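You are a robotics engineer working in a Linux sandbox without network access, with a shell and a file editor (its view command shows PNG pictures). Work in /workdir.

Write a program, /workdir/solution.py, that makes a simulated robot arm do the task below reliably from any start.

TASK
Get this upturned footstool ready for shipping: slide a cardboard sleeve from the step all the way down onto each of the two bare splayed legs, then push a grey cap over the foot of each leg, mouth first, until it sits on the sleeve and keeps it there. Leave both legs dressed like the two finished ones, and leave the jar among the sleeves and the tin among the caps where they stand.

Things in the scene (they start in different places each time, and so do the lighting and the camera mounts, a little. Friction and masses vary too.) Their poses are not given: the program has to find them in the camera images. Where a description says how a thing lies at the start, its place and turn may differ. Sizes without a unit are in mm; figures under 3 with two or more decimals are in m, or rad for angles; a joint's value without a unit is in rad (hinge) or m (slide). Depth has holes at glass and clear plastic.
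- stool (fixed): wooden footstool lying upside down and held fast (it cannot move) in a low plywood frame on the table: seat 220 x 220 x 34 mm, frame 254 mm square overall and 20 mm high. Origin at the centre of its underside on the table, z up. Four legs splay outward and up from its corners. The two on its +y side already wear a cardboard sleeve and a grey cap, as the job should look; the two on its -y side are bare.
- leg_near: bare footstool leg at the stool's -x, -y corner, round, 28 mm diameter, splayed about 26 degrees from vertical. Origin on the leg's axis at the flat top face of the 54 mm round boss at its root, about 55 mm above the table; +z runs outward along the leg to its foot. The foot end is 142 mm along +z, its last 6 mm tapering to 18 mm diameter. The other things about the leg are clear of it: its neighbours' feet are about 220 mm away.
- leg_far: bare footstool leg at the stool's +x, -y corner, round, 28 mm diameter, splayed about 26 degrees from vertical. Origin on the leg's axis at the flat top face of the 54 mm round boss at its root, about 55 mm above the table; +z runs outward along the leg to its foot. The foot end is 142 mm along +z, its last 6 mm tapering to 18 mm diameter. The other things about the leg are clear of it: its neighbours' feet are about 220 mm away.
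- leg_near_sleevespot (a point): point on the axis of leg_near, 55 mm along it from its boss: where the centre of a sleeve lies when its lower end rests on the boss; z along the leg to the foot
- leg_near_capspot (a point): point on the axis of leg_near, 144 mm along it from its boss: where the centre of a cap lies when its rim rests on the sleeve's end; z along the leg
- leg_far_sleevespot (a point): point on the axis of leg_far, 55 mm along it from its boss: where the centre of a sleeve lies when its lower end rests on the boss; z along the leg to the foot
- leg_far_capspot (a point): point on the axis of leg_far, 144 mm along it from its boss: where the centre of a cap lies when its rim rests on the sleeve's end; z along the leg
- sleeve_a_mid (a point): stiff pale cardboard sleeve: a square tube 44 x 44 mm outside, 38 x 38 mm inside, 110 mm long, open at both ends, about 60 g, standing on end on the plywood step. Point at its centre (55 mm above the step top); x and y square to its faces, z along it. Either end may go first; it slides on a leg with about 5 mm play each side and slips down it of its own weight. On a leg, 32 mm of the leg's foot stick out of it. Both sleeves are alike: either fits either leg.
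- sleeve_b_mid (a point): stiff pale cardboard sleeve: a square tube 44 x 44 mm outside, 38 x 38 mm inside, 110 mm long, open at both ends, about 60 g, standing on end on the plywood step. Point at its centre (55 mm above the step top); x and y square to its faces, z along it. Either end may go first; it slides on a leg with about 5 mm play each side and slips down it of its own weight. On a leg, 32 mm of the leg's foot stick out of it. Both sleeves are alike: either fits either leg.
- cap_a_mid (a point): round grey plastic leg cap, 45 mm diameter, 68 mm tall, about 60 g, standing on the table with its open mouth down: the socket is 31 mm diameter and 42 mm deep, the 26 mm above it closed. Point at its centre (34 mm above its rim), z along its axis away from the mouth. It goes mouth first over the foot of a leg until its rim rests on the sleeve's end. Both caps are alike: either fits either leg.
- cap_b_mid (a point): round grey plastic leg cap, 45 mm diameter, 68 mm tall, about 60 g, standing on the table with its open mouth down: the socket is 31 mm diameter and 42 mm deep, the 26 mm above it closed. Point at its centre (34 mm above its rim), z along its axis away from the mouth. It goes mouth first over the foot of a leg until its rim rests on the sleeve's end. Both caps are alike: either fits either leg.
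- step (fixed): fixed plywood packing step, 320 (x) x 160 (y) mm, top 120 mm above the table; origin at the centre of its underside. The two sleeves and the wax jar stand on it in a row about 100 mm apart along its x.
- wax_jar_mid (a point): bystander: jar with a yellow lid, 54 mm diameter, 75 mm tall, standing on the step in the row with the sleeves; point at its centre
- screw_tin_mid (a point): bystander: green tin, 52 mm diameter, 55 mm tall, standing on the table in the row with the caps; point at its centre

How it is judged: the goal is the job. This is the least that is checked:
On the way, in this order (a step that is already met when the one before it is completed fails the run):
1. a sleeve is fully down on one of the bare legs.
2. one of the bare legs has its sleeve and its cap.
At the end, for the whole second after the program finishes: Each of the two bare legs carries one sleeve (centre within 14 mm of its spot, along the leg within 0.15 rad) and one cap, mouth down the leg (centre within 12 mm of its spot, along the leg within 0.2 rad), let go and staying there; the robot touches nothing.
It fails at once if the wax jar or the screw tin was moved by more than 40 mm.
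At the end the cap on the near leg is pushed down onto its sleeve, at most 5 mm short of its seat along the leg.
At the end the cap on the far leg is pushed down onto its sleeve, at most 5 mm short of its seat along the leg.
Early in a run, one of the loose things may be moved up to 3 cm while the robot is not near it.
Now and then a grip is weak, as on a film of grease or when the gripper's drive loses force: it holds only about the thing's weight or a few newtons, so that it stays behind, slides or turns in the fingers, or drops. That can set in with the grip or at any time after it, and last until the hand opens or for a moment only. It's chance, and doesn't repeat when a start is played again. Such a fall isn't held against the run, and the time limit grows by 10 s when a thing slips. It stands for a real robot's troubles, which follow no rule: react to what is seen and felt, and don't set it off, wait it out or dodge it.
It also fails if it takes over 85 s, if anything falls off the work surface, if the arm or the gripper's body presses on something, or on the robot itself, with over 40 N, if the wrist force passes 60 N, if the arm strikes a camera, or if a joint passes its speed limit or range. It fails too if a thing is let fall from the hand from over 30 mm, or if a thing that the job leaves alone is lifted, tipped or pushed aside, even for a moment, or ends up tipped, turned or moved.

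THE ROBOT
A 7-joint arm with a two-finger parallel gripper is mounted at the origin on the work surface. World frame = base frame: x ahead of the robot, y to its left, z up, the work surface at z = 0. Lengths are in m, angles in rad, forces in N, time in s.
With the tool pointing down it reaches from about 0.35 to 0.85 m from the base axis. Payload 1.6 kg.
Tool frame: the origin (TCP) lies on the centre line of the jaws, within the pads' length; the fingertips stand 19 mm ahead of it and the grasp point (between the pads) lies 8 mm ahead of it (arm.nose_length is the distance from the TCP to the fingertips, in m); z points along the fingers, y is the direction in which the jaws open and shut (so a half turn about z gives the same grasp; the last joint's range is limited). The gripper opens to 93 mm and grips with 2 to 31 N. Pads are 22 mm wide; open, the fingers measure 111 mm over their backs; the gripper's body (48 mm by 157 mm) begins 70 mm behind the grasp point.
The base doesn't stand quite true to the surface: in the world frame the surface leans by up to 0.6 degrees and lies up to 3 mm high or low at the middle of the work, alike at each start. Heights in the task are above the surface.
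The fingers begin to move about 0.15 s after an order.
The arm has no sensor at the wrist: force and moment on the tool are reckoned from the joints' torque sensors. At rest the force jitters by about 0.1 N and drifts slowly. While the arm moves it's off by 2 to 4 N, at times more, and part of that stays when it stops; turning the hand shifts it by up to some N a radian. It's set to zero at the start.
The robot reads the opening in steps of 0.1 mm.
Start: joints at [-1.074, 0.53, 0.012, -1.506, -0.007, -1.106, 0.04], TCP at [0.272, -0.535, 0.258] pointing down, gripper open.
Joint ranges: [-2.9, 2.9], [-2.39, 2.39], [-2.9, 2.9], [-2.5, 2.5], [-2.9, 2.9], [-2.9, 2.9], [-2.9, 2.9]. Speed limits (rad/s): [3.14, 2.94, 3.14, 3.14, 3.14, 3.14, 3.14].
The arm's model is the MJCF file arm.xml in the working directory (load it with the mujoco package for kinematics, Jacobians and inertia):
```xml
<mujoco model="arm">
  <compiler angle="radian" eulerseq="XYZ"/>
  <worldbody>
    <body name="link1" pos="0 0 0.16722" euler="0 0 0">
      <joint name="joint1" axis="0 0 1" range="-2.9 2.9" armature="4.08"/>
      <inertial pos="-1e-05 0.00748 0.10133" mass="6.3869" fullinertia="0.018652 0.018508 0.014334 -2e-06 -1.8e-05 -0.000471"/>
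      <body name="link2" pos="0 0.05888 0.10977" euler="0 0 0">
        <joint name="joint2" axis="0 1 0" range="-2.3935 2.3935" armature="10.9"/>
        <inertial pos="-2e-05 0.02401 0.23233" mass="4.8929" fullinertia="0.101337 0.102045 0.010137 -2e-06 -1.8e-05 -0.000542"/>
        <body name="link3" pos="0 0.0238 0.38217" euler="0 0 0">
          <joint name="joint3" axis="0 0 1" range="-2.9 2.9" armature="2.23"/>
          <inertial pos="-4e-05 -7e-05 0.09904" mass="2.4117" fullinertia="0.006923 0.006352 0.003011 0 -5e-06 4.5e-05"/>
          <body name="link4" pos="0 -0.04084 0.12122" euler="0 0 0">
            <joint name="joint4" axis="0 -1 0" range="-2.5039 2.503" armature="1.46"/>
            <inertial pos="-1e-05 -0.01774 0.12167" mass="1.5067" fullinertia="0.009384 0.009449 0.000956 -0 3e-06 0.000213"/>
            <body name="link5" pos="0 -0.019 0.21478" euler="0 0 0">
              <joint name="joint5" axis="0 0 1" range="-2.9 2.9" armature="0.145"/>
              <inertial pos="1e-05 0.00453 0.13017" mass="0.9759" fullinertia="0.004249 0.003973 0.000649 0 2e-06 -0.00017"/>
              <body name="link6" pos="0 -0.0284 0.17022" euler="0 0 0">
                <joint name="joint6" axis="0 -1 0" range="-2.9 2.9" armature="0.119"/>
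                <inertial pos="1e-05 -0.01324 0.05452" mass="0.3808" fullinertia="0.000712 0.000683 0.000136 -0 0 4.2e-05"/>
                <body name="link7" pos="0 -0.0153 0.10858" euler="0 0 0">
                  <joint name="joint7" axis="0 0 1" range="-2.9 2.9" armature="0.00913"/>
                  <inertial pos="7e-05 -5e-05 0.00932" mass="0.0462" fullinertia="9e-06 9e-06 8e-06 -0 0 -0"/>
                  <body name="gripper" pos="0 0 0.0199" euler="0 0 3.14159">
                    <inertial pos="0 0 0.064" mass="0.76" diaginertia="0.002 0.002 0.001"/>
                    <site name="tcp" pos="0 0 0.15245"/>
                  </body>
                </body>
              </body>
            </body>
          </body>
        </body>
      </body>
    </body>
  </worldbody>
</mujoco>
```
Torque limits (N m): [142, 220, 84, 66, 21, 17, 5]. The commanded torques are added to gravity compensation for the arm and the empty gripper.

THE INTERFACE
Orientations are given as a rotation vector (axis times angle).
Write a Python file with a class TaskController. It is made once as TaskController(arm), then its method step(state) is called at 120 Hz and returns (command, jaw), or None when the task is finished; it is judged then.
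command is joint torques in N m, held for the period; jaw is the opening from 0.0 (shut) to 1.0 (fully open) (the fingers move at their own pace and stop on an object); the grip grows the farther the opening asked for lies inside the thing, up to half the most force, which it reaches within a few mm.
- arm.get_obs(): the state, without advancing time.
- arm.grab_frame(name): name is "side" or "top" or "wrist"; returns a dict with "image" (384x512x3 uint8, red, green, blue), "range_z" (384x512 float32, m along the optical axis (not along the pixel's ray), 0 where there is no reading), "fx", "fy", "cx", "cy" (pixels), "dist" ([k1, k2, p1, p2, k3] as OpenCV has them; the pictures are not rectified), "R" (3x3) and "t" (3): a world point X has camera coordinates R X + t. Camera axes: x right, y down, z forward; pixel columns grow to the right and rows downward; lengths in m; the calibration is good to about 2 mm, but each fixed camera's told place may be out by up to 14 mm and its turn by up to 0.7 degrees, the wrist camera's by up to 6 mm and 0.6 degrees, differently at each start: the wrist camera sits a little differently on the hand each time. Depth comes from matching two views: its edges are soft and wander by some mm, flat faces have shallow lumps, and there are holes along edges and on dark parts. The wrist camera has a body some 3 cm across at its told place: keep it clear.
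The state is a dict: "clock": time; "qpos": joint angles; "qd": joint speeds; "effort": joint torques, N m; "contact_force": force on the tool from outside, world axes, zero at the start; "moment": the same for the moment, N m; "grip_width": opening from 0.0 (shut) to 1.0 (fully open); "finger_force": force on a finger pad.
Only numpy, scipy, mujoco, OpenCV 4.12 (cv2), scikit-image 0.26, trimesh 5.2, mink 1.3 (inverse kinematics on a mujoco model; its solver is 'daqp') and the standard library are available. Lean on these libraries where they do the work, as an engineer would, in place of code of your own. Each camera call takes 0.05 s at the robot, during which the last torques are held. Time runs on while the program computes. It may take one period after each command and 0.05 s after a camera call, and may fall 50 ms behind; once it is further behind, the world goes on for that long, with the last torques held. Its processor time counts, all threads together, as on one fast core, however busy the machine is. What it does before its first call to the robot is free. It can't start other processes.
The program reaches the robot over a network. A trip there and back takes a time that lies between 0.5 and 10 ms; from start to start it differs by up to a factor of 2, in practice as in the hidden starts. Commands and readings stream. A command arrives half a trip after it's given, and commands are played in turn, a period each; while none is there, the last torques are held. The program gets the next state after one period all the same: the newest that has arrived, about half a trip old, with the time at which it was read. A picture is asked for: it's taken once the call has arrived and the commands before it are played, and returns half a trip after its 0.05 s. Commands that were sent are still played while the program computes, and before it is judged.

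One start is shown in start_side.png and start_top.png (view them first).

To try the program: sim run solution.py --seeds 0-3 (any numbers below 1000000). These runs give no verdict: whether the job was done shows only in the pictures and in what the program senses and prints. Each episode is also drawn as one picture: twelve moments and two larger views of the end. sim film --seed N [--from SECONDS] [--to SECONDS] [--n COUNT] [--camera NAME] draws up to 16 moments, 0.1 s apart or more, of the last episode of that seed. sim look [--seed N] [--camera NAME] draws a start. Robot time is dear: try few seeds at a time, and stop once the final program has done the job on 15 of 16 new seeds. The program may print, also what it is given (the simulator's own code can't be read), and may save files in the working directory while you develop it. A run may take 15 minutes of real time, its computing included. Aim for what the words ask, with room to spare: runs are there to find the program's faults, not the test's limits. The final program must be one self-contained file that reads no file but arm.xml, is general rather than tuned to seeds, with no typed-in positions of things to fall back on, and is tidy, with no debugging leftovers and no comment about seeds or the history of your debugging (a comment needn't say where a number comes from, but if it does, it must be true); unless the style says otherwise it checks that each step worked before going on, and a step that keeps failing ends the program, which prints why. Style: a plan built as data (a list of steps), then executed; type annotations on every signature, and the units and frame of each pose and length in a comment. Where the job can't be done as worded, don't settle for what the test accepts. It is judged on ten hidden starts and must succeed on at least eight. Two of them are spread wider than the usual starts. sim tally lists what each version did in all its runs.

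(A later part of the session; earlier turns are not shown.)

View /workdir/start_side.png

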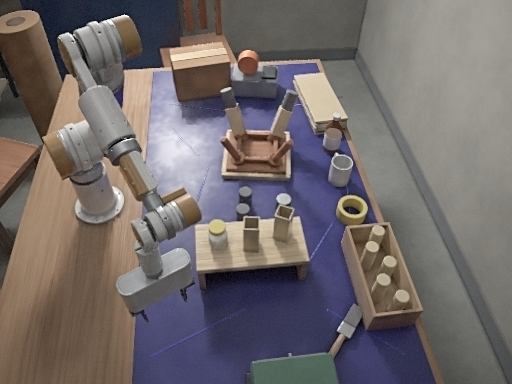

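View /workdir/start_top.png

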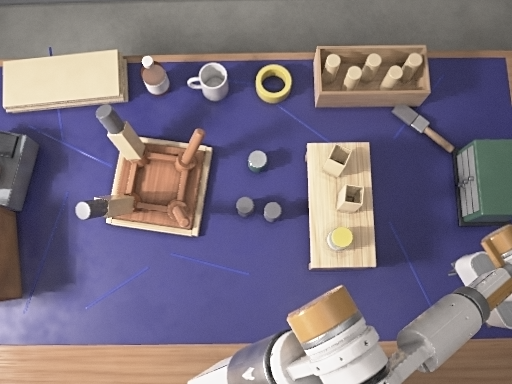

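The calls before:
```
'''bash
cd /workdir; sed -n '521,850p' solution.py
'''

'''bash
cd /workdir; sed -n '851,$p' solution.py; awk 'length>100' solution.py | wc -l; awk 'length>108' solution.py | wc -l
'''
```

```text
        centre = (near[:3, 3] + far[:3, 3]) / 2 + FOOT_SPREAD * turn[:3, 1]
        centre[2] -= height_above(table, centre)
        self.top_error = (centre - self.stool[:3, 3]) * (1 - UP)
        self.table, self.stool = table, shifted(turn, centre)
        self.legs = stool_legs(self.stool) | {"near": near, "far": far}
        self.step = shifted(self.step, self.top_error)
        self.obstacles = self.obstacles + self.top_error
        self.list_spots(self.first_top)

    def over_step(self, points: Array, margin: float) -> Array:
        return (abs(to_local(self.step, points)[:, :2]) < STEP_SIZE / 2 + margin).all(axis=1)

    def fixed(self, points: Array, margin: float) -> Array:
        """Which points belong to the table, the step, the stool or what its legs wear."""
        height = height_above(self.table, points) - margin
        over_stool = (abs(to_local(self.stool, points)[:, :2]) < STOOL_HALF_WIDTH + margin).all(1)
        fixed = ((height < 0) | (self.over_step(points, 0.015) & (height < STEP_HEIGHT))
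                 | (over_stool & (height < STOOL_RAIL_HEIGHT + 0.005)))
        for leg in self.legs.values():
            fixed |= leg_distance(leg, points) < 2 * margin - 0.005
        for part, name in self.worn:
            fixed |= part.covers(self.legs[name] @ part.seated(np.pi / 4), points, margin + 0.009)
        return fixed

    def relief(self, top: View) -> HeightMap:
        """Height map of the arm's reach from a picture of the top camera."""
        points = top.points[top.valid] + self.top_error
        points = points[within_reach(points) & (points[:, 2] < CEILING)]
        table = fit_plane(thinned(points[abs(points[:, 2]) < 0.04], 1500))
        points[:, 2] = height_above(table, points)
        raw = HeightMap.of(points, np.zeros(2), REACH[1], 0.004)
        return HeightMap(raw.corner, raw.cell, ndimage.grey_closing(raw.heights, size=3))

    def lumps(self, top: View) -> Array:
        """Tops of the loose things in a picture of the top camera."""
        relief = self.relief(top)
        cells = np.argwhere(relief.heights > 0.012)
        places = relief.places(cells)
        rise = np.zeros_like(relief.heights)
        rise[tuple(cells.T)] = ((places[:, 2] - STEP_HEIGHT * self.over_step(places, 0.015))
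                                * ~self.fixed(places, 0.015))
        smooth = ndimage.gaussian_filter(ndimage.grey_closing(rise ** 2, size=7), 0.012 / relief.cell)
        peaks = peak_local_max(smooth, footprint=np.ones((5, 5)), min_distance=11, p_norm=2,
                               threshold_abs=0.018 ** 2)
        return np.c_[relief.places(peaks)[:, :2], relief.grown(0.016)[tuple(peaks.T)]]

    def changes(self, top: View) -> Array:
        """Middles of the patches that have both risen and changed colour since the first picture."""
        recoloured = cv2.absdiff(top.image, self.first_top.image).max(axis=-1) > 25
        risen = ~(top.depth > self.first_top.depth - 0.012)
        arm = ndimage.binary_dilation(top.points[..., 2] > CEILING + 0.02, iterations=9)
        labels, count = ndimage.label(ndimage.binary_opening(recoloured & risen & ~arm, iterations=2))
        middles = []
        for label in range(1, count + 1):
            points = top.points[(labels == label) & top.valid] + self.top_error
            points = points[within_reach(points) & ~self.fixed(points, 0.01)]
            if len(points) > 30:
                middles.append(np.median(points, axis=0))
        return np.reshape(middles, (-1, 3))

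    def list_spots(self, top: View) -> None:
        """List where to look for parts, from a picture of the top camera.

        Whatever has appeared since the first picture comes first. After that, sleeves are sought
        on the step (the jar with its bright lid last) and caps between the step and the stool.
        """
        new, old = self.changes(top), self.lumps(top)
        old = old[(cdist(old[:, :2], new[:, :2]) > 0.03).all(axis=1)]
        on_step = self.over_step(old, 0.0)
        points = top.points[top.valid] + self.top_error
        saturation = cv2.cvtColor(top.image, cv2.COLOR_RGB2HSV)[..., 1][top.valid]
        middle = (self.stool[:3, 3] + self.step[:3, 3]) / 2

        def colourfulness(spot: Array) -> float:
            return saturation[np.argpartition(np.linalg.norm(points - spot, axis=1), 100)[:100]].mean()

        sleeves = sorted(old[on_step], key=colourfulness)
        aside = np.linalg.norm((old - middle)[:, :2], axis=1)
        caps = [old[k] for k in np.argsort(aside) if not on_step[k] and aside[k] < 0.26]
        self.spots = {SLEEVE: [*new, *sleeves], CAP: [*new, *caps]}

    def put_on(self, part: Part, leg: str, taken_from: Array) -> None:
        """Note that a leg wears a part, and stop looking where that part was."""
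        self.worn.append((part, leg))
        self.spots = {kind: [spot for spot in spots if np.linalg.norm((spot - taken_from)[:2]) > 0.03]
                      for kind, spots in self.spots.items()}

    def loose_mask(self, view: View, spot: Array, tool: Pose) -> Array:
        """Pixels of loose things around a spot, in a wrist picture taken at a tool pose."""
        mask = (np.linalg.norm(view.points - spot, axis=-1) < 0.16) & ~view.hand_mask(tool)
        mask[mask] = ~self.fixed(view.points[mask], 0.005)
        return mask

    def absorb(self, view: View, spot: Array, tool: Pose) -> None:
        """Renew the obstacles from a wrist picture of a spot, taken at a tool pose."""
        gap, _ = view.probe(self.obstacles)
        stale = (gap > -0.015) | (np.linalg.norm((self.obstacles - spot)[:, :2], axis=1) < 0.06)
        usable = ndimage.binary_erosion(view.valid & ~view.hand_mask(tool))
        points = view.points[::2, ::2][usable[::2, ::2]]
        points = points[(points[:, 2] < CEILING) & (height_above(self.table, points) > 0.006)]
        self.obstacles = np.vstack([self.obstacles[~stale], points])

    def recognise(self, part: Part, view: View, mask: Array, spot: Array) -> Pose | None:
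        """Find a part near a spot: standing as at first if possible, else however it has fallen."""
        cloud = view.points[mask]
        relief = HeightMap.of(cloud, spot, 0.1, 0.003)
        offsets = np.linspace(-0.049, 0.049, 15)
        places = spot + lattice(offsets, offsets, [0.0])

        def under_top(turns: list[Pose], reach: float, depth: float) -> Array:
            """Poses centred a depth (m) under the highest point within a reach (m) of each place."""
            places[:, 2] = relief.grown(reach)[relief.index(places)] - depth
            return pose_grid(turns, places[height_above(self.table, places) > min(depth, part.length / 2) - 0.007])

        standing = under_top([make_pose(angles=[roll]) for roll in part.rolls(6)], 0.024, part.length / 2)
        fallen = np.concatenate([
            under_top([make_pose(axes="ZY", angles=(yaw, pitch)) for yaw in np.radians(range(0, 360, 20))],
                      0.006, part.width / 2 / np.sin(pitch))
            for pitch in np.radians([40, 65, 90] + ([] if part.square else [115]))])

        def plausible(pose: Pose) -> bool:
            """It is not sunk into the table, nor a piece of some larger thing."""
            within, around = (part.covers(pose, cloud, margin).sum() for margin in (0.004, 0.014))
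            lowest = height_above(self.table, to_parent(pose, part.points)).min()
            return lowest > -0.005 and around < 1.2 * within

        pose = best_match(part, standing, view, mask, STANDING, 2, plausible)
        return best_match(part, fallen, view, mask, FREE, 8, plausible) if pose is None else pose

    def clearances(self, part: Part, pose: Pose, hands: Array) -> Array:
        """Room (m) left by each of N sets of hand points that come straight down to a part."""
        others = self.obstacles[~part.covers(pose, self.obstacles, 0.007)]
        relief = HeightMap.of(others, pose[:3, 3], 0.26, 0.002)
        index, above_table = relief.index(hands), height_above(self.table, hands).min(axis=1)
        room = np.zeros(len(hands))
        for margin in (0.002, 0.004, 0.006, 0.010, 0.014):
            below = relief.grown(margin)[index]
            room[((hands[..., 2] - margin > below) | (below == 0)).all(axis=1)] = margin
        return room * (above_table > 0.003)

    def room_at_leg(self, name: str, hand: Array) -> float:
        """Room (m) between hand points at one leg and the other legs, dressed, or the rails."""
        room = height_above(self.table, hand).min() - STOOL_RAIL_HEIGHT
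        for other in self.legs.keys() - {name}:
            local = to_local(self.legs[other], hand)
            local[:, 2] = (local[:, 2] - CAP_OVERHANG).clip(0)
            room = min(room, np.linalg.norm(local, axis=1).min() - SLEEVE.width / np.sqrt(2))
        return room


# ------------------------------------------------------------------------------------- robot

@dataclass(frozen=True)
class Pace:
    speed: float  # m/s, peak, of the TCP
    acceleration: float  # m/s^2, peak
    turn_rate: float  # rad/s, peak, of any joint


BRISK = Pace(0.65, 2.5, 2.2)
LADEN = Pace(0.45, 1.3, 1.6)
CAREFUL = Pace(0.14, 0.7, 0.8)
CREEP = Pace(0.03, 0.3, 0.4)


class Robot:
    """Kinematics, joint servo, straight moves and the gripper."""

    BANDWIDTH = 25.0  # rad/s
    DRY_FRICTION = np.array([2.0, 2.3, 1.0, 1.0, 0.22, 0.22, 0.058])  # N m
    VISCOUS_FRICTION = np.array([1.4, 0.75, 0.6, 0.6, 0.09, 0.09, 0.145])  # N m s/rad
    TRIM_LIMIT = np.array([3.0, 4.5, 1.5, 2.5, 0.4, 0.5, 0.1])  # N m, on the integral term
    CRASH_FORCE = 28.0  # N of change in the tool force that stops any move

    def __init__(self, arm: Any) -> None:
        self.model = mujoco.MjModel.from_xml_path("arm.xml")
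        self.model.opt.gravity[:] = 0  # the robot compensates gravity itself
        self.model.jnt_range[:] += [0.08, -0.08]
        self.model.jnt_range[3, 1] = -0.25  # elbow bent
        self.model.jnt_range[5] = -2.15, -0.12  # wrist bent, the camera clear of the forearm
        self.data = mujoco.MjData(self.model)
        self.solver = mink.Configuration(self.model)
        self.reach = mink.FrameTask("tcp", "site", 1.0, 0.3, lm_damping=0.1)
        self.posture = mink.PostureTask(self.model, cost=[0, 0, 0.1, 0, 0, 0, 0])
        self.posture.set_target(np.zeros(7))
        self.limits = [mink.ConfigurationLimit(self.model)]
        self.arm = arm
        self.state: dict[str, Any] = arm.get_obs()
        self.target = np.array(self.state["qpos"])  # joint angles that the servo holds
        self.home = self.target.copy()
        self.trim = np.zeros(7)  # N m
        self.jaw = JAW_TRAVEL  # m, opening asked for

    @property
    def opening(self) -> float:
        """Distance (m) between the pads."""
        return self.state["grip_width"] * JAW_TRAVEL

    @property
    def tool(self) -> Pose:
        """Where the tool is (world)."""
        return self.forward(self.state["qpos"])

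    def forward(self, joints: Array) -> Pose:
        self.solver.update(joints)
        return self.solver.get_transform_frame_to_world("tcp", "site").as_matrix()

    def inverse(self, tool: Pose, seed: Array | None = None) -> Array | None:
        """Joint angles for a tool pose (world), or None if it is out of reach."""
        if seed is None:
            bearing = np.arctan2(tool[1, 3], tool[0, 3])
            seed = np.r_[bearing, self.home[1:6], bearing - split_turn(tool)[0]]
        self.solver.update(seed.clip(*self.model.jnt_range.T))
        self.reach.set_target(mink.SE3.from_matrix(tool))
        for _ in range(30):
            change = mink.solve_ik(self.solver, [self.reach, self.posture], 1.0, "daqp",
                                   damping=1e-6, limits=self.limits)
            self.solver.integrate_inplace(change, 1.0)
            if abs(change).max() < 1e-4:
                break
        return self.solver.q.copy() if abs(self.reach.compute_error(self.solver)).max() < 5e-4 else None

    def strain(self, tools: Sequence[Pose]) -> float:
        """How far (rad) tool poses (world) take any joint into the last 0.35 rad of its range."""
        worst = 0.0
        for tool in tools:
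            joints = self.inverse(tool)
            spare = 0.0 if joints is None else abs(self.model.jnt_range.T - joints).min()
            if spare < 0.05:
                return np.inf
            worst = max(worst, 0.35 - spare)
        return worst

    def servo(self, speed: Array, acceleration: Array) -> Command:
        """Computed torque toward the target, with friction feedforward and an integral term."""
        error = self.target - self.state["qpos"]
        self.data.qpos[:], self.data.qvel[:] = self.state["qpos"], speed
        mujoco.mj_forward(self.model, self.data)
        spring, rest = np.zeros(7), np.zeros(7)
        mujoco.mj_mulM(self.model, self.data, spring, self.BANDWIDTH ** 2 * error)
        mujoco.mj_mulM(self.model, self.data, rest,
                       acceleration + 1.7 * self.BANDWIDTH * (speed - self.state["qd"]))
        self.trim = (self.trim + 4.0 * PERIOD * spring).clip(-self.TRIM_LIMIT, self.TRIM_LIMIT)
        friction = self.DRY_FRICTION * np.tanh(speed / 0.01) + self.VISCOUS_FRICTION * speed
        return spring + rest + self.data.qfrc_bias + friction + self.trim, self.jaw / JAW_TRAVEL

    def wait(self, seconds: float) -> Motion:
        for _ in range(round(seconds / PERIOD)):
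            yield self.servo(np.zeros(7), np.zeros(7))

    def rest(self) -> Motion:
        """Settle, then leave a steady torque on, to stand still through pictures and thought."""
        yield from self.wait(0.1)
        yield 0.5 * self.trim, self.jaw / JAW_TRAVEL

    def set_jaw(self, opening: float) -> Motion:
        """Ask for an opening (m) and wait until the fingers have stopped."""
        self.jaw = opening
        yield from self.wait(0.25)
        for _ in range(20):
            before = self.opening
            yield from self.wait(0.06)
            if abs(self.opening - before) < 4e-4:
                return

    def path(self, poses: Sequence[Pose], pace: Pace) -> Array:
        """Joint angles, a row per period, along straight tool moves (world) with rounded corners."""
        joints, legs = self.target, []
        start, clock, previous = self.forward(joints), 0.0, 0.0
        for end in poses:
            distance = np.linalg.norm(end[:3, 3] - start[:3, 3])
            if abs(end - start).max() < 2e-4:
                continue
            shares = np.linspace(0, 1, 4 + int(distance / 0.05))
            knots = [joints]
            for share in shares[1:]:
                joints = self.inverse(between(start, end, share), joints)
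                if joints is None:
                    raise Failed(f"cannot reach {np.round(end[:3, 3], 3)}")
                knots.append(joints)
            spline = CubicSpline(shares, knots - knots[0])
            swing = abs(spline(shares, 1)).max()  # rad per unit share
            duration = max(1.875 * distance / pace.speed, np.sqrt(5.8 * distance / pace.acceleration),
                           1.875 * swing / pace.turn_rate, np.sqrt(2 * swing / pace.turn_rate), 0.15)
            clock -= 0.35 * min(previous, duration)
            legs.append((clock, duration, spline))
            start, clock, previous = end, clock + duration, duration
        times = np.arange(-1, clock / PERIOD + 2) * PERIOD
        path = np.tile(self.target, (len(times), 1))
        for begin, duration, spline in legs:
            u = ((times - begin) / duration).clip(0, 1)
            path += spline(u ** 3 * (10 - 15 * u + 6 * u ** 2))  # minimum jerk
        return path

    def move(self, poses: Sequence[Pose], pace: Pace, press: float | None = None) -> Motion:
        """Go through tool poses (world). Stops and returns True if pushed back by `press` (N)."""
        path = self.path(poses, pace)
        speeds = np.gradient(path, PERIOD, axis=0)
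        heading = poses[-1][:3, 3] - self.tool[:3, 3]
        heading /= np.linalg.norm(heading) + 1e-9
        unloaded, force = np.array(self.state["contact_force"]), np.zeros(3)
        for self.target, speed, acceleration in zip(path, speeds, np.gradient(speeds, PERIOD, axis=0)):
            yield self.servo(speed, acceleration)
            force += 0.4 * (self.state["contact_force"] - unloaded - force)
            touched = press is not None and -force @ heading > press
            if touched or np.linalg.norm(force) > self.CRASH_FORCE:
                self.target, self.trim = np.array(self.state["qpos"]), np.zeros(7)
                yield from self.wait(0.1)
                if press is None:
                    raise Failed("the hand ran into something")
                return True
        return False


# -------------------------------------------------------------------------------------- task

@dataclass(frozen=True)
class Grasp:
    tool: Pose  # world
    hold: Pose  # the part in the tool frame
    roll: float  # rad about the leg with which the part will go on

    @property
    def part(self) -> Pose:
        """Where the part is (world) when it is taken."""
        return self.tool @ self.hold


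@dataclass(frozen=True)
class Step:
```

```text
    """One step of the plan, and the steps (by name) to resume from when it goes wrong."""

    name: str
    action: Callable[[], Motion]
    after_failure: str
    after_drop: str


def hand_points(camera: Array) -> Array:
    """Points (tool frame, m) over the hand opened to JAW_NARROW, its camera at `camera`."""
    half = JAW_NARROW / 2
    boxes = [((-0.024, -0.079, -0.135), (0.024, 0.079, PALM), 0.010),  # low corner, high, spacing
             ((-0.05, -0.05, -0.33), (0.05, 0.05, -0.135), 0.025),
             (camera - 0.022, camera + 0.022, 0.011)]
    for side in (-1, 1):
        boxes += [((-0.011, side * half, -0.05), (0.011, side * (half + 0.009), FINGERTIP), 0.006),
                  ((-0.019, side * half, PALM), (0.019, side * (half + 0.03), -0.05), 0.010)]
    points = []
    for low, high, spacing in boxes:
        box = lattice(*(np.linspace(a, b, 2 + int(abs(b - a) / spacing)) for a, b in zip(low, high)))
        points.append(box[(np.isclose(box, low) | np.isclose(box, high)).any(axis=1)])
    return np.vstack(points)


def possible_holds(part: Part) -> list[tuple[float, Pose]]:
    """Ways to hold a part near its trailing end: a cost and its pose in the tool frame.

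    A slight tilt toward the camera is best: the camera sees the part's side, and the hand stays
    nearly upright at the leg. Large tilts serve for a part that lies on its side.
    """
    overhang = max(0.0, part.stroke - part.length)  # m of foot that comes out of the trailing end
    holds = []
    for tilt, depth in itertools.product(np.radians([0, 10, 20, 35, 50, 62, 75, 88]),
                                         (0.013, 0.022, part.length / 2)):  # m from that end
        behind = (depth + overhang) * np.cos(tilt) + part.width / 2 * np.sin(tilt)
        if GRASP_POINT[2] - behind > PALM + 0.008 and (depth < 0.03 or tilt > 1):
            hold = make_pose(GRASP_POINT, "YX", (tilt, np.pi)) @ make_pose(UP * (depth - part.length / 2))
            holds.append((0.6 * abs(tilt - 0.35) + (0.0 if depth == 0.022 else 0.4), hold))
    return holds


class TaskController:

    def __init__(self, arm: Any) -> None:
        self.robot = Robot(arm)
        self.correction = np.eye(4)  # of the wrist camera, see View
        self.mount = np.eye(4)  # the wrist camera in the tool frame
        self.hand = np.empty((0, 3))  # m, points over the hand and its camera in the tool frame
        self.scene: Scene
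        self.grasp: Grasp  # as it was made
        self.hold = np.eye(4)  # the part in the tool frame, as last measured
        self.lost = False  # a part has fallen and the table has not been searched since
        self.view_yaw = np.pi / 4  # rad (world), the side to look from; it changes with each search
        self.commands = self.execute(self.make_plan())

    def step(self, state: dict[str, Any]) -> Command | None:
        self.robot.state = state
        return next(self.commands, None)

    # ------------------------------------------------------------------------------ the plan

    def make_plan(self) -> list[Step]:
        plan = [Step(name, action, name, name)
                for name, action in (("survey", self.survey), ("measure legs", self.measure_legs))]
        for part, leg in itertools.product((SLEEVE, CAP), ("far", "near")):
            find, pick, carry, slide, check = (
                f"{verb} the {part.name} for the {leg} leg"
                for verb in ("find", "pick", "carry", "slide on", "check"))
            plan += [Step(find, partial(self.find, part, leg), find, find),
                     Step(pick, partial(self.pick, part), find, find),
                     Step(carry, partial(self.carry, part, leg), find, check),
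                     Step(slide, partial(self.slide_on, part, leg), carry, check),
                     Step(check, partial(self.check, part, leg), check, find)]
        return plan

    def execute(self, plan: list[Step]) -> Motion:
        names = [step.name for step in plan]
        failures: Counter[str] = Counter()
        index = 0
        while index < len(plan):
            step = plan[index]
            try:
                yield from step.action()
                index += 1
            except Failed as failure:
                self.say(f"{step.name}: {failure}")
                failures[step.name] += 1
                if failures[step.name] == MAX_FAILURES:
                    self.say(f"giving up: '{step.name}' keeps failing")
                    break
                dropped = isinstance(failure, Dropped)
                self.lost |= dropped
                index = names.index(step.after_drop if dropped else step.after_failure)
            yield from self.robot.wait(PERIOD)
        else:
            self.say("both legs are dressed")
        yield from self.robot.rest()

    def say(self, message: str) -> None:
        print(f"{self.robot.state['clock']:5.1f} s  {message}")

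    # ----------------------------------------------------------------------------- the steps

    def survey(self) -> Motion:
        """Find the stool, the step and the loose things roughly."""
        wrist = yield from self.picture("wrist")
        self.mount = np.linalg.inv(self.robot.tool) @ wrist.pose
        self.hand = hand_points(self.mount[:3, 3])
        self.scene = Scene((yield from self.picture("top")))

    def measure_legs(self) -> Motion:
        """Look at the bare legs from three sides; this also calibrates the wrist camera."""
        legs = [self.scene.legs[name] for name in ("near", "far")]
        middle = np.mean([to_parent(leg, -0.03 * UP) for leg in legs], axis=0)
        heading = np.arctan2(self.scene.stool[1, 0], self.scene.stool[0, 0])
        views = []
        for yaw, lean in np.radians([(-60, 15), (90, -15), (90, 25)]):
            yield from self.travel(self.viewpoint(middle, heading + yaw, lean), BRISK)
            views.append((yield from self.picture("wrist")))
        self.correction, table, legs = calibrate(views, legs)
        self.mount = self.mount @ self.correction
        self.scene.anchor(table, *legs)

    def find(self, part: Part, leg: str) -> Motion:
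        """Look at the likely spots until one holds such a part, and choose how to take it."""
        robot, scene = self.robot, self.scene
        if self.lost or not scene.spots[part]:
            yield from self.travel(shifted(robot.forward(robot.home), 0.05 * UP), BRISK)
            scene.list_spots((yield from self.picture("top")))
            self.lost, self.view_yaw = False, -self.view_yaw
        while scene.spots[part]:
            spot = scene.spots[part].pop(0)
            pose = yield from self.inspect(part, spot, self.view_yaw, 0.2)
            if pose is not None and not part.square and pose[2, 2] < 0.9:
                pose = yield from self.inspect_ends(part, pose)
            if pose is not None:
                self.grasp = self.choose_grasp(part, pose, leg)
                scene.spots[part].insert(0, pose[:3, 3])
                return
        raise Failed(f"no {part.name} is to be seen")

    def pick(self, part: Part) -> Motion:
        """Take the part, raise it a little and make sure that it has come along."""
        robot, grasp = self.robot, self.grasp
        robot.jaw = JAW_NARROW
        yield from self.travel(above(grasp.tool, 0.075), BRISK)
        view = yield from self.picture("wrist")
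        pose = grasp.part
        mask = self.scene.loose_mask(view, pose[:3, 3], robot.tool)
        seen = best_match(part, pose[None], view, mask, STANDING if pose[2, 2] > 0.99 else FREE, 1)
        if seen is None:
            raise Failed(f"the {part.name} is not where it was seen")
        tool = shifted(grasp.tool, seen[:3, 3] - pose[:3, 3])
        self.grasp, self.hold = Grasp(tool, grasp.hold, grasp.roll), grasp.hold
        try:
            if (yield from robot.move([above(tool, 0.04), tool], CAREFUL, press=8.0)):
                raise Failed("the hand touched something on the way down")
            yield from robot.set_jaw(0.0)
            if abs(robot.opening - part.width) > 0.004:
                raise Failed(f"the fingers closed to {robot.opening * 1e3:.0f} mm")
            yield from robot.move([above(tool, 0.018)], CAREFUL)
            slide, turn = yield from self.measure_hold(part)
            grip = robot.state["finger_force"]
            if slide > 0.004 or turn > 0.15 or grip < FIRM_GRIP:
                yield from robot.move([tool], CAREFUL, press=6.0)
                raise Failed(f"it slid {slide * 1e3:.0f} mm and turned {turn:.2f} rad "
                             f"in a grip of {grip:.0f} N")
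        except Failed as failure:
            yield from robot.set_jaw(JAW_NARROW)
            yield from robot.move([above(tool, 0.05)], LADEN)
            raise Failed(str(failure)) from None

    def carry(self, part: Part, leg: str) -> Motion:
        """Bring the part over the foot, allowing for how it now sits in the fingers."""
        def over_foot() -> Pose:
            return shifted(self.tool_on_leg(part, leg, part.stroke + STANDOFF), 0.03 * UP)

        try:
            yield from self.travel(over_foot(), LADEN, part)
            for _ in range(3):
                slide, turn = yield from self.measure_hold(part)
                if slide < 0.003 and turn < 0.05:
                    return
                self.say(f"the {part.name} slid {slide * 1e3:.0f} mm and turned {turn:.2f} rad")
                if axis_angle(self.grasp.hold, self.hold) > MAX_TURN:
                    break
                yield from self.robot.move([over_foot()], CAREFUL)
            raise Failed("it keeps moving in the fingers")
        except Dropped:
            raise
        except Failed:
            yield from self.put_back(part)
            raise

    def slide_on(self, part: Part, leg: str) -> Motion:
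        """Put the part over the foot, see that the leg is inside it, and press it home."""
        robot = self.robot
        before, over = (self.tool_on_leg(part, leg, part.stroke + gap) for gap in (STANDOFF, -0.016))
        try:
            yield from robot.move([before, over], CAREFUL, press=part.push + 3)
            yield from self.measure_hold(part)
            if not self.threaded(part, leg, robot.tool @ self.hold):
                raise Failed("it did not go over the foot")
        except Dropped:
            raise
        except Failed:
            yield from robot.move([shifted(before, 0.01 * self.scene.legs[leg][:3, 2])], CAREFUL)
            raise
        yield from self.press_home(part, leg)

    def check(self, part: Part, leg: str) -> Motion:
        """Let go, draw back and see that the part is down on its seat; press it again if not."""
        robot, frame = self.robot, self.scene.legs[leg]
        yield from robot.set_jaw(JAW_RELEASE)
        self.hold = self.grasp.hold
        home = self.tool_on_leg(part, leg, 0.0)
        distance = max(DRAW_BACK, np.linalg.norm(robot.tool[:3, 3] - home[:3, 3]))
        yield from robot.move([backed_off(home, distance)], LADEN)
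        view = yield from self.picture("wrist")
        self.scene.absorb(view, frame[:3, 3], robot.tool)
        turns = [part.seated(roll) for roll in part.rolls(6)]
        sideways = [-0.005, 0.0, 0.005] if part.square else [0.0]
        places = lattice(sideways, sideways, np.arange(0, part.stroke, 0.004))
        mask = (leg_distance(frame, view.points) > 0.003) & ~view.hand_mask(robot.tool)
        pose = best_match(part, frame @ pose_grid(turns, places), view, mask, FREE, 2,
                          partial(self.threaded, part, leg))
        if pose is None:
            raise Dropped("it is not on the leg")
        short = self.shortfall(part, leg, pose)
        if short > part.slack:
            yield from robot.move([self.tool_on_leg(part, leg, short)], CAREFUL, press=8.0)
            yield from robot.set_jaw(0.0)
            yield from self.press_home(part, leg)
            raise Failed(f"it was {short * 1e3:.0f} mm short of its seat")
        self.say(f"the {part.name} is on the {leg} leg, {short * 1e3:.1f} mm from its seat and "
                 f"{axis_angle(frame, pose):.2f} rad off the leg's axis")
        self.scene.put_on(part, leg, self.grasp.part[:3, 3])
        self.lost = False

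    # ------------------------------------------------------------------- what the steps share

    def picture(self, camera: str) -> Motion:
        """Stand still and return a View."""
        yield from self.robot.rest()
        frame = self.robot.arm.grab_frame(camera)
        if camera == "wrist":
            return View(frame, self.correction, edge=0.03)
        return View(frame, np.eye(4), edge=0.1)

    def viewpoint(self, target: Array, yaw: float, lean: float) -> Pose:
        """Tool pose (world) above the ceiling, the camera aimed at a target (world, m)."""
        tool = upright_tool(yaw, lean)
        camera = tool @ self.mount
        distance = max(0.25, (CEILING + FINGERTIP + camera[2, 3] - target[2]) / -camera[2, 2])
        return shifted(tool, target - distance * camera[:3, 2] - camera[:3, 3])

    def travel(self, goal: Pose, pace: Pace, load: Part | None = None) -> Motion:
        """Go up, across and down to a tool pose (world), the hand and its load over the ceiling."""
        outline = np.vstack([self.hand, to_parent(self.hold, load.points)]) if load else self.hand
        start = self.robot.forward(self.robot.target)
        high = [shifted(pose, max(0.0, CEILING - to_parent(pose, outline)[:, 2].min()) * UP)
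                for pose in (start, goal)]
        yield from self.robot.move([*high, goal], pace)

    def inspect(self, part: Part, spot: Array, yaw: float, lean: float) -> Motion:
        """Look at a spot (world, m) from the given side (rad); returns the part's pose or None."""
        options = (self.viewpoint(spot, yaw + turn, lean) for turn in np.radians([0, 45, -45, 90, -90]))
        tool = next((tool for tool in options if self.robot.inverse(tool) is not None), None)
        if tool is None:
            return None
        yield from self.travel(tool, BRISK)
        view = yield from self.picture("wrist")
        self.scene.absorb(view, spot, self.robot.tool)
        mask = self.scene.loose_mask(view, spot, self.robot.tool)
        return self.scene.recognise(part, view, mask, spot)

    def inspect_ends(self, part: Part, pose: Pose) -> Motion:
        """Look along a lying part (world pose) so that one end shows which way round it is."""
        axis = pose[:2, 2] * np.sign(pose[:2, 2] @ pose[:2, 3])
        return (yield from self.inspect(part, pose[:3, 3], np.arctan2(axis[1], axis[0]), 0.4))

    def choose_grasp(self, part: Part, pose: Pose, leg: str) -> Grasp:
        """The best grasp of a part (world pose), for taking it and for putting it on the leg."""
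        ends = [pose, pose @ make_pose(axes="x", angles=[np.pi])] if part.square else [pose]
        sides = [end @ make_pose(angles=[roll]) for end in ends
                 for roll in np.radians(np.arange(0, 360, 90 if part.square else 15))]
        options: list[tuple[float, Grasp]] = []
        for hold_cost, hold in possible_holds(part):
            tools = [tool for tool in sides @ np.linalg.inv(hold) if -tool[2, 2] > np.cos(MAX_LEAN)]
            roll_cost, roll = self.choose_roll(part, hold, leg) if tools else (np.inf, 0.0)
            for tool in tools if roll_cost < np.inf else []:
                cost = (hold_cost + roll_cost + 3 * max(0.0, np.arccos(-tool[2, 2] - 1e-9) - 0.45)
                        + 0.1 * abs(split_turn(tool)[0] - np.pi / 2))
                options.append((cost, Grasp(tool, hold, roll)))
        if not options:
            raise Failed(f"no grasp of the {part.name} as it lies can put it on the leg")
        hands = np.array([to_parent(grasp.tool, self.hand) for _, grasp in options])
        room = self.scene.clearances(part, pose, hands)
        costs = np.array([cost for cost, _ in options]) + 0.012 / (room + 1e-6)
        lift = (CEILING + part.length / 2 - pose[2, 3]) * UP
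        best, best_cost = None, np.inf
        for k in np.argsort(costs)[:20]:
            if room[k] > 0 and costs[k] < best_cost:
                grasp = options[k][1]
                cost = costs[k] + 2 * self.robot.strain([grasp.tool, shifted(grasp.tool, lift)])
                if cost < best_cost:
                    best, best_cost = grasp, cost
        if best is None:
            raise Failed(f"there is no room to take the {part.name}")
        return best

    def choose_roll(self, part: Part, hold: Pose, leg: str) -> tuple[float, float]:
        """Cost and roll (rad about the leg) of the best way to put on a part held so (tool frame).

        Corner up, as the finished sleeves are, is best unless it strains the arm. The cost is
        infinite if there is no way.
        """
        frame = self.scene.legs[leg]
        toward_finished = np.sign(frame[:3, 0] @ self.scene.stool[:3, 0])
        best = (np.inf, 0.0)
        for roll in np.radians([45, -45, 25, 0]) * toward_finished:
            cost = 0.5 * (np.pi / 4 - abs(roll))
            home, entry = (frame @ part.seated(roll, short) @ np.linalg.inv(hold)
                           for short in (0.0, part.stroke + STANDOFF))
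            swept = np.vstack([to_parent(tool, self.hand) for tool in (home, backed_off(home, DRAW_BACK))])
            if cost < best[0] and self.scene.room_at_leg(leg, swept) > 0.02:
                cost += 2 * self.robot.strain([shifted(entry, (CEILING - FOOT_HEIGHT) * UP), home])
                best = min(best, (cost, roll))
        return best

    def measure_hold(self, part: Part) -> Motion:
        """Measure the part in the fingers; returns how far it has slid (m) and turned (rad)."""
        view = yield from self.picture("wrist")
        if self.robot.opening < part.width - 0.006:
            raise Dropped(f"the {part.name} has left the fingers")
        tool = self.robot.tool
        local = to_local(tool, view.points)
        mask = ((abs(local[..., 1]) < part.width / 2 - 0.002) & (local[..., 2] > PALM + 0.004)
                & (np.linalg.norm(local, axis=-1) < part.length + 0.02))
        turns = [make_pose(GRASP_POINT, "y", [turn]) @ shifted(self.hold, -GRASP_POINT)
                 for turn in np.radians(np.arange(-48, 49, 6))]
        places = lattice(np.linspace(-0.012, 0.012, 7), [0.0], np.linspace(-0.024, 0.036, 16))
        pose = best_match(part, tool @ pose_grid(turns, places), view, mask, GRIPPED, 2)
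        if pose is None:
            raise Failed(f"the {part.name} cannot be made out in the fingers")
        before, self.hold = self.hold, np.linalg.inv(tool) @ pose
        slide = np.linalg.norm(to_local(before, GRASP_POINT) - to_local(self.hold, GRASP_POINT))
        return slide, axis_angle(before, self.hold)

    def tool_on_leg(self, part: Part, leg: str, short: float) -> Pose:
        """Tool pose (world) that holds the part on the leg's axis, `short` (m) of its seat."""
        return self.scene.legs[leg] @ part.seated(self.grasp.roll, short) @ np.linalg.inv(self.hold)

    def shortfall(self, part: Part, leg: str, pose: Pose) -> float:
        """How far (m) a part at a pose (world) is from its seat, along the leg."""
        return to_local(self.scene.legs[leg], pose[:3, 3])[2] + LEG_LENGTH - part.seat

    def threaded(self, part: Part, leg: str, pose: Pose) -> bool:
        """Whether a part at a pose (world) has the leg inside it."""
        frame = self.scene.legs[leg]
        mouth = to_local(frame, to_parent(pose, -UP * part.length / 2))
        return mouth[2] < -0.008 and np.hypot(*mouth[:2]) < 0.012 and axis_angle(frame, pose) < 0.35

    def press_home(self, part: Part, leg: str) -> Motion:
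        """Slide a threaded part down until its seat pushes back."""
        on_leg = partial(self.tool_on_leg, part, leg)
        if self.shortfall(part, leg, self.robot.tool @ self.hold) > 0.008:
            yield from self.robot.move([on_leg(0.005)], CAREFUL, press=part.push + 3)
        yield from self.robot.move([on_leg(-0.005)], CREEP, press=part.push)

    def put_back(self, part: Part) -> Motion:
        """Set the part down where it was found, if possible turned as it was, and let go."""
        yield from self.travel(shifted(self.grasp.tool, 0.04 * UP), LADEN, part)
        try:
            yield from self.measure_hold(part)
        except Failed:
            self.lost = True
        tool = self.grasp.part @ np.linalg.inv(self.hold)
        if axis_angle(tool, self.grasp.tool) > MAX_TURN or self.robot.inverse(tool) is None:
            was, hangs = (to_parent(self.grasp.tool @ hold, part.points)[:, 2].min()
                          for hold in (self.grasp.hold, self.hold))
            tool = shifted(self.grasp.tool, (was - hangs) * UP)
        yield from self.robot.move([shifted(tool, 0.012 * UP)], CAREFUL, press=8.0)
        yield from self.robot.move([shifted(tool, -0.002 * UP)], CREEP, press=6.0)
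        yield from self.robot.set_jaw(JAW_NARROW)
23
1
```

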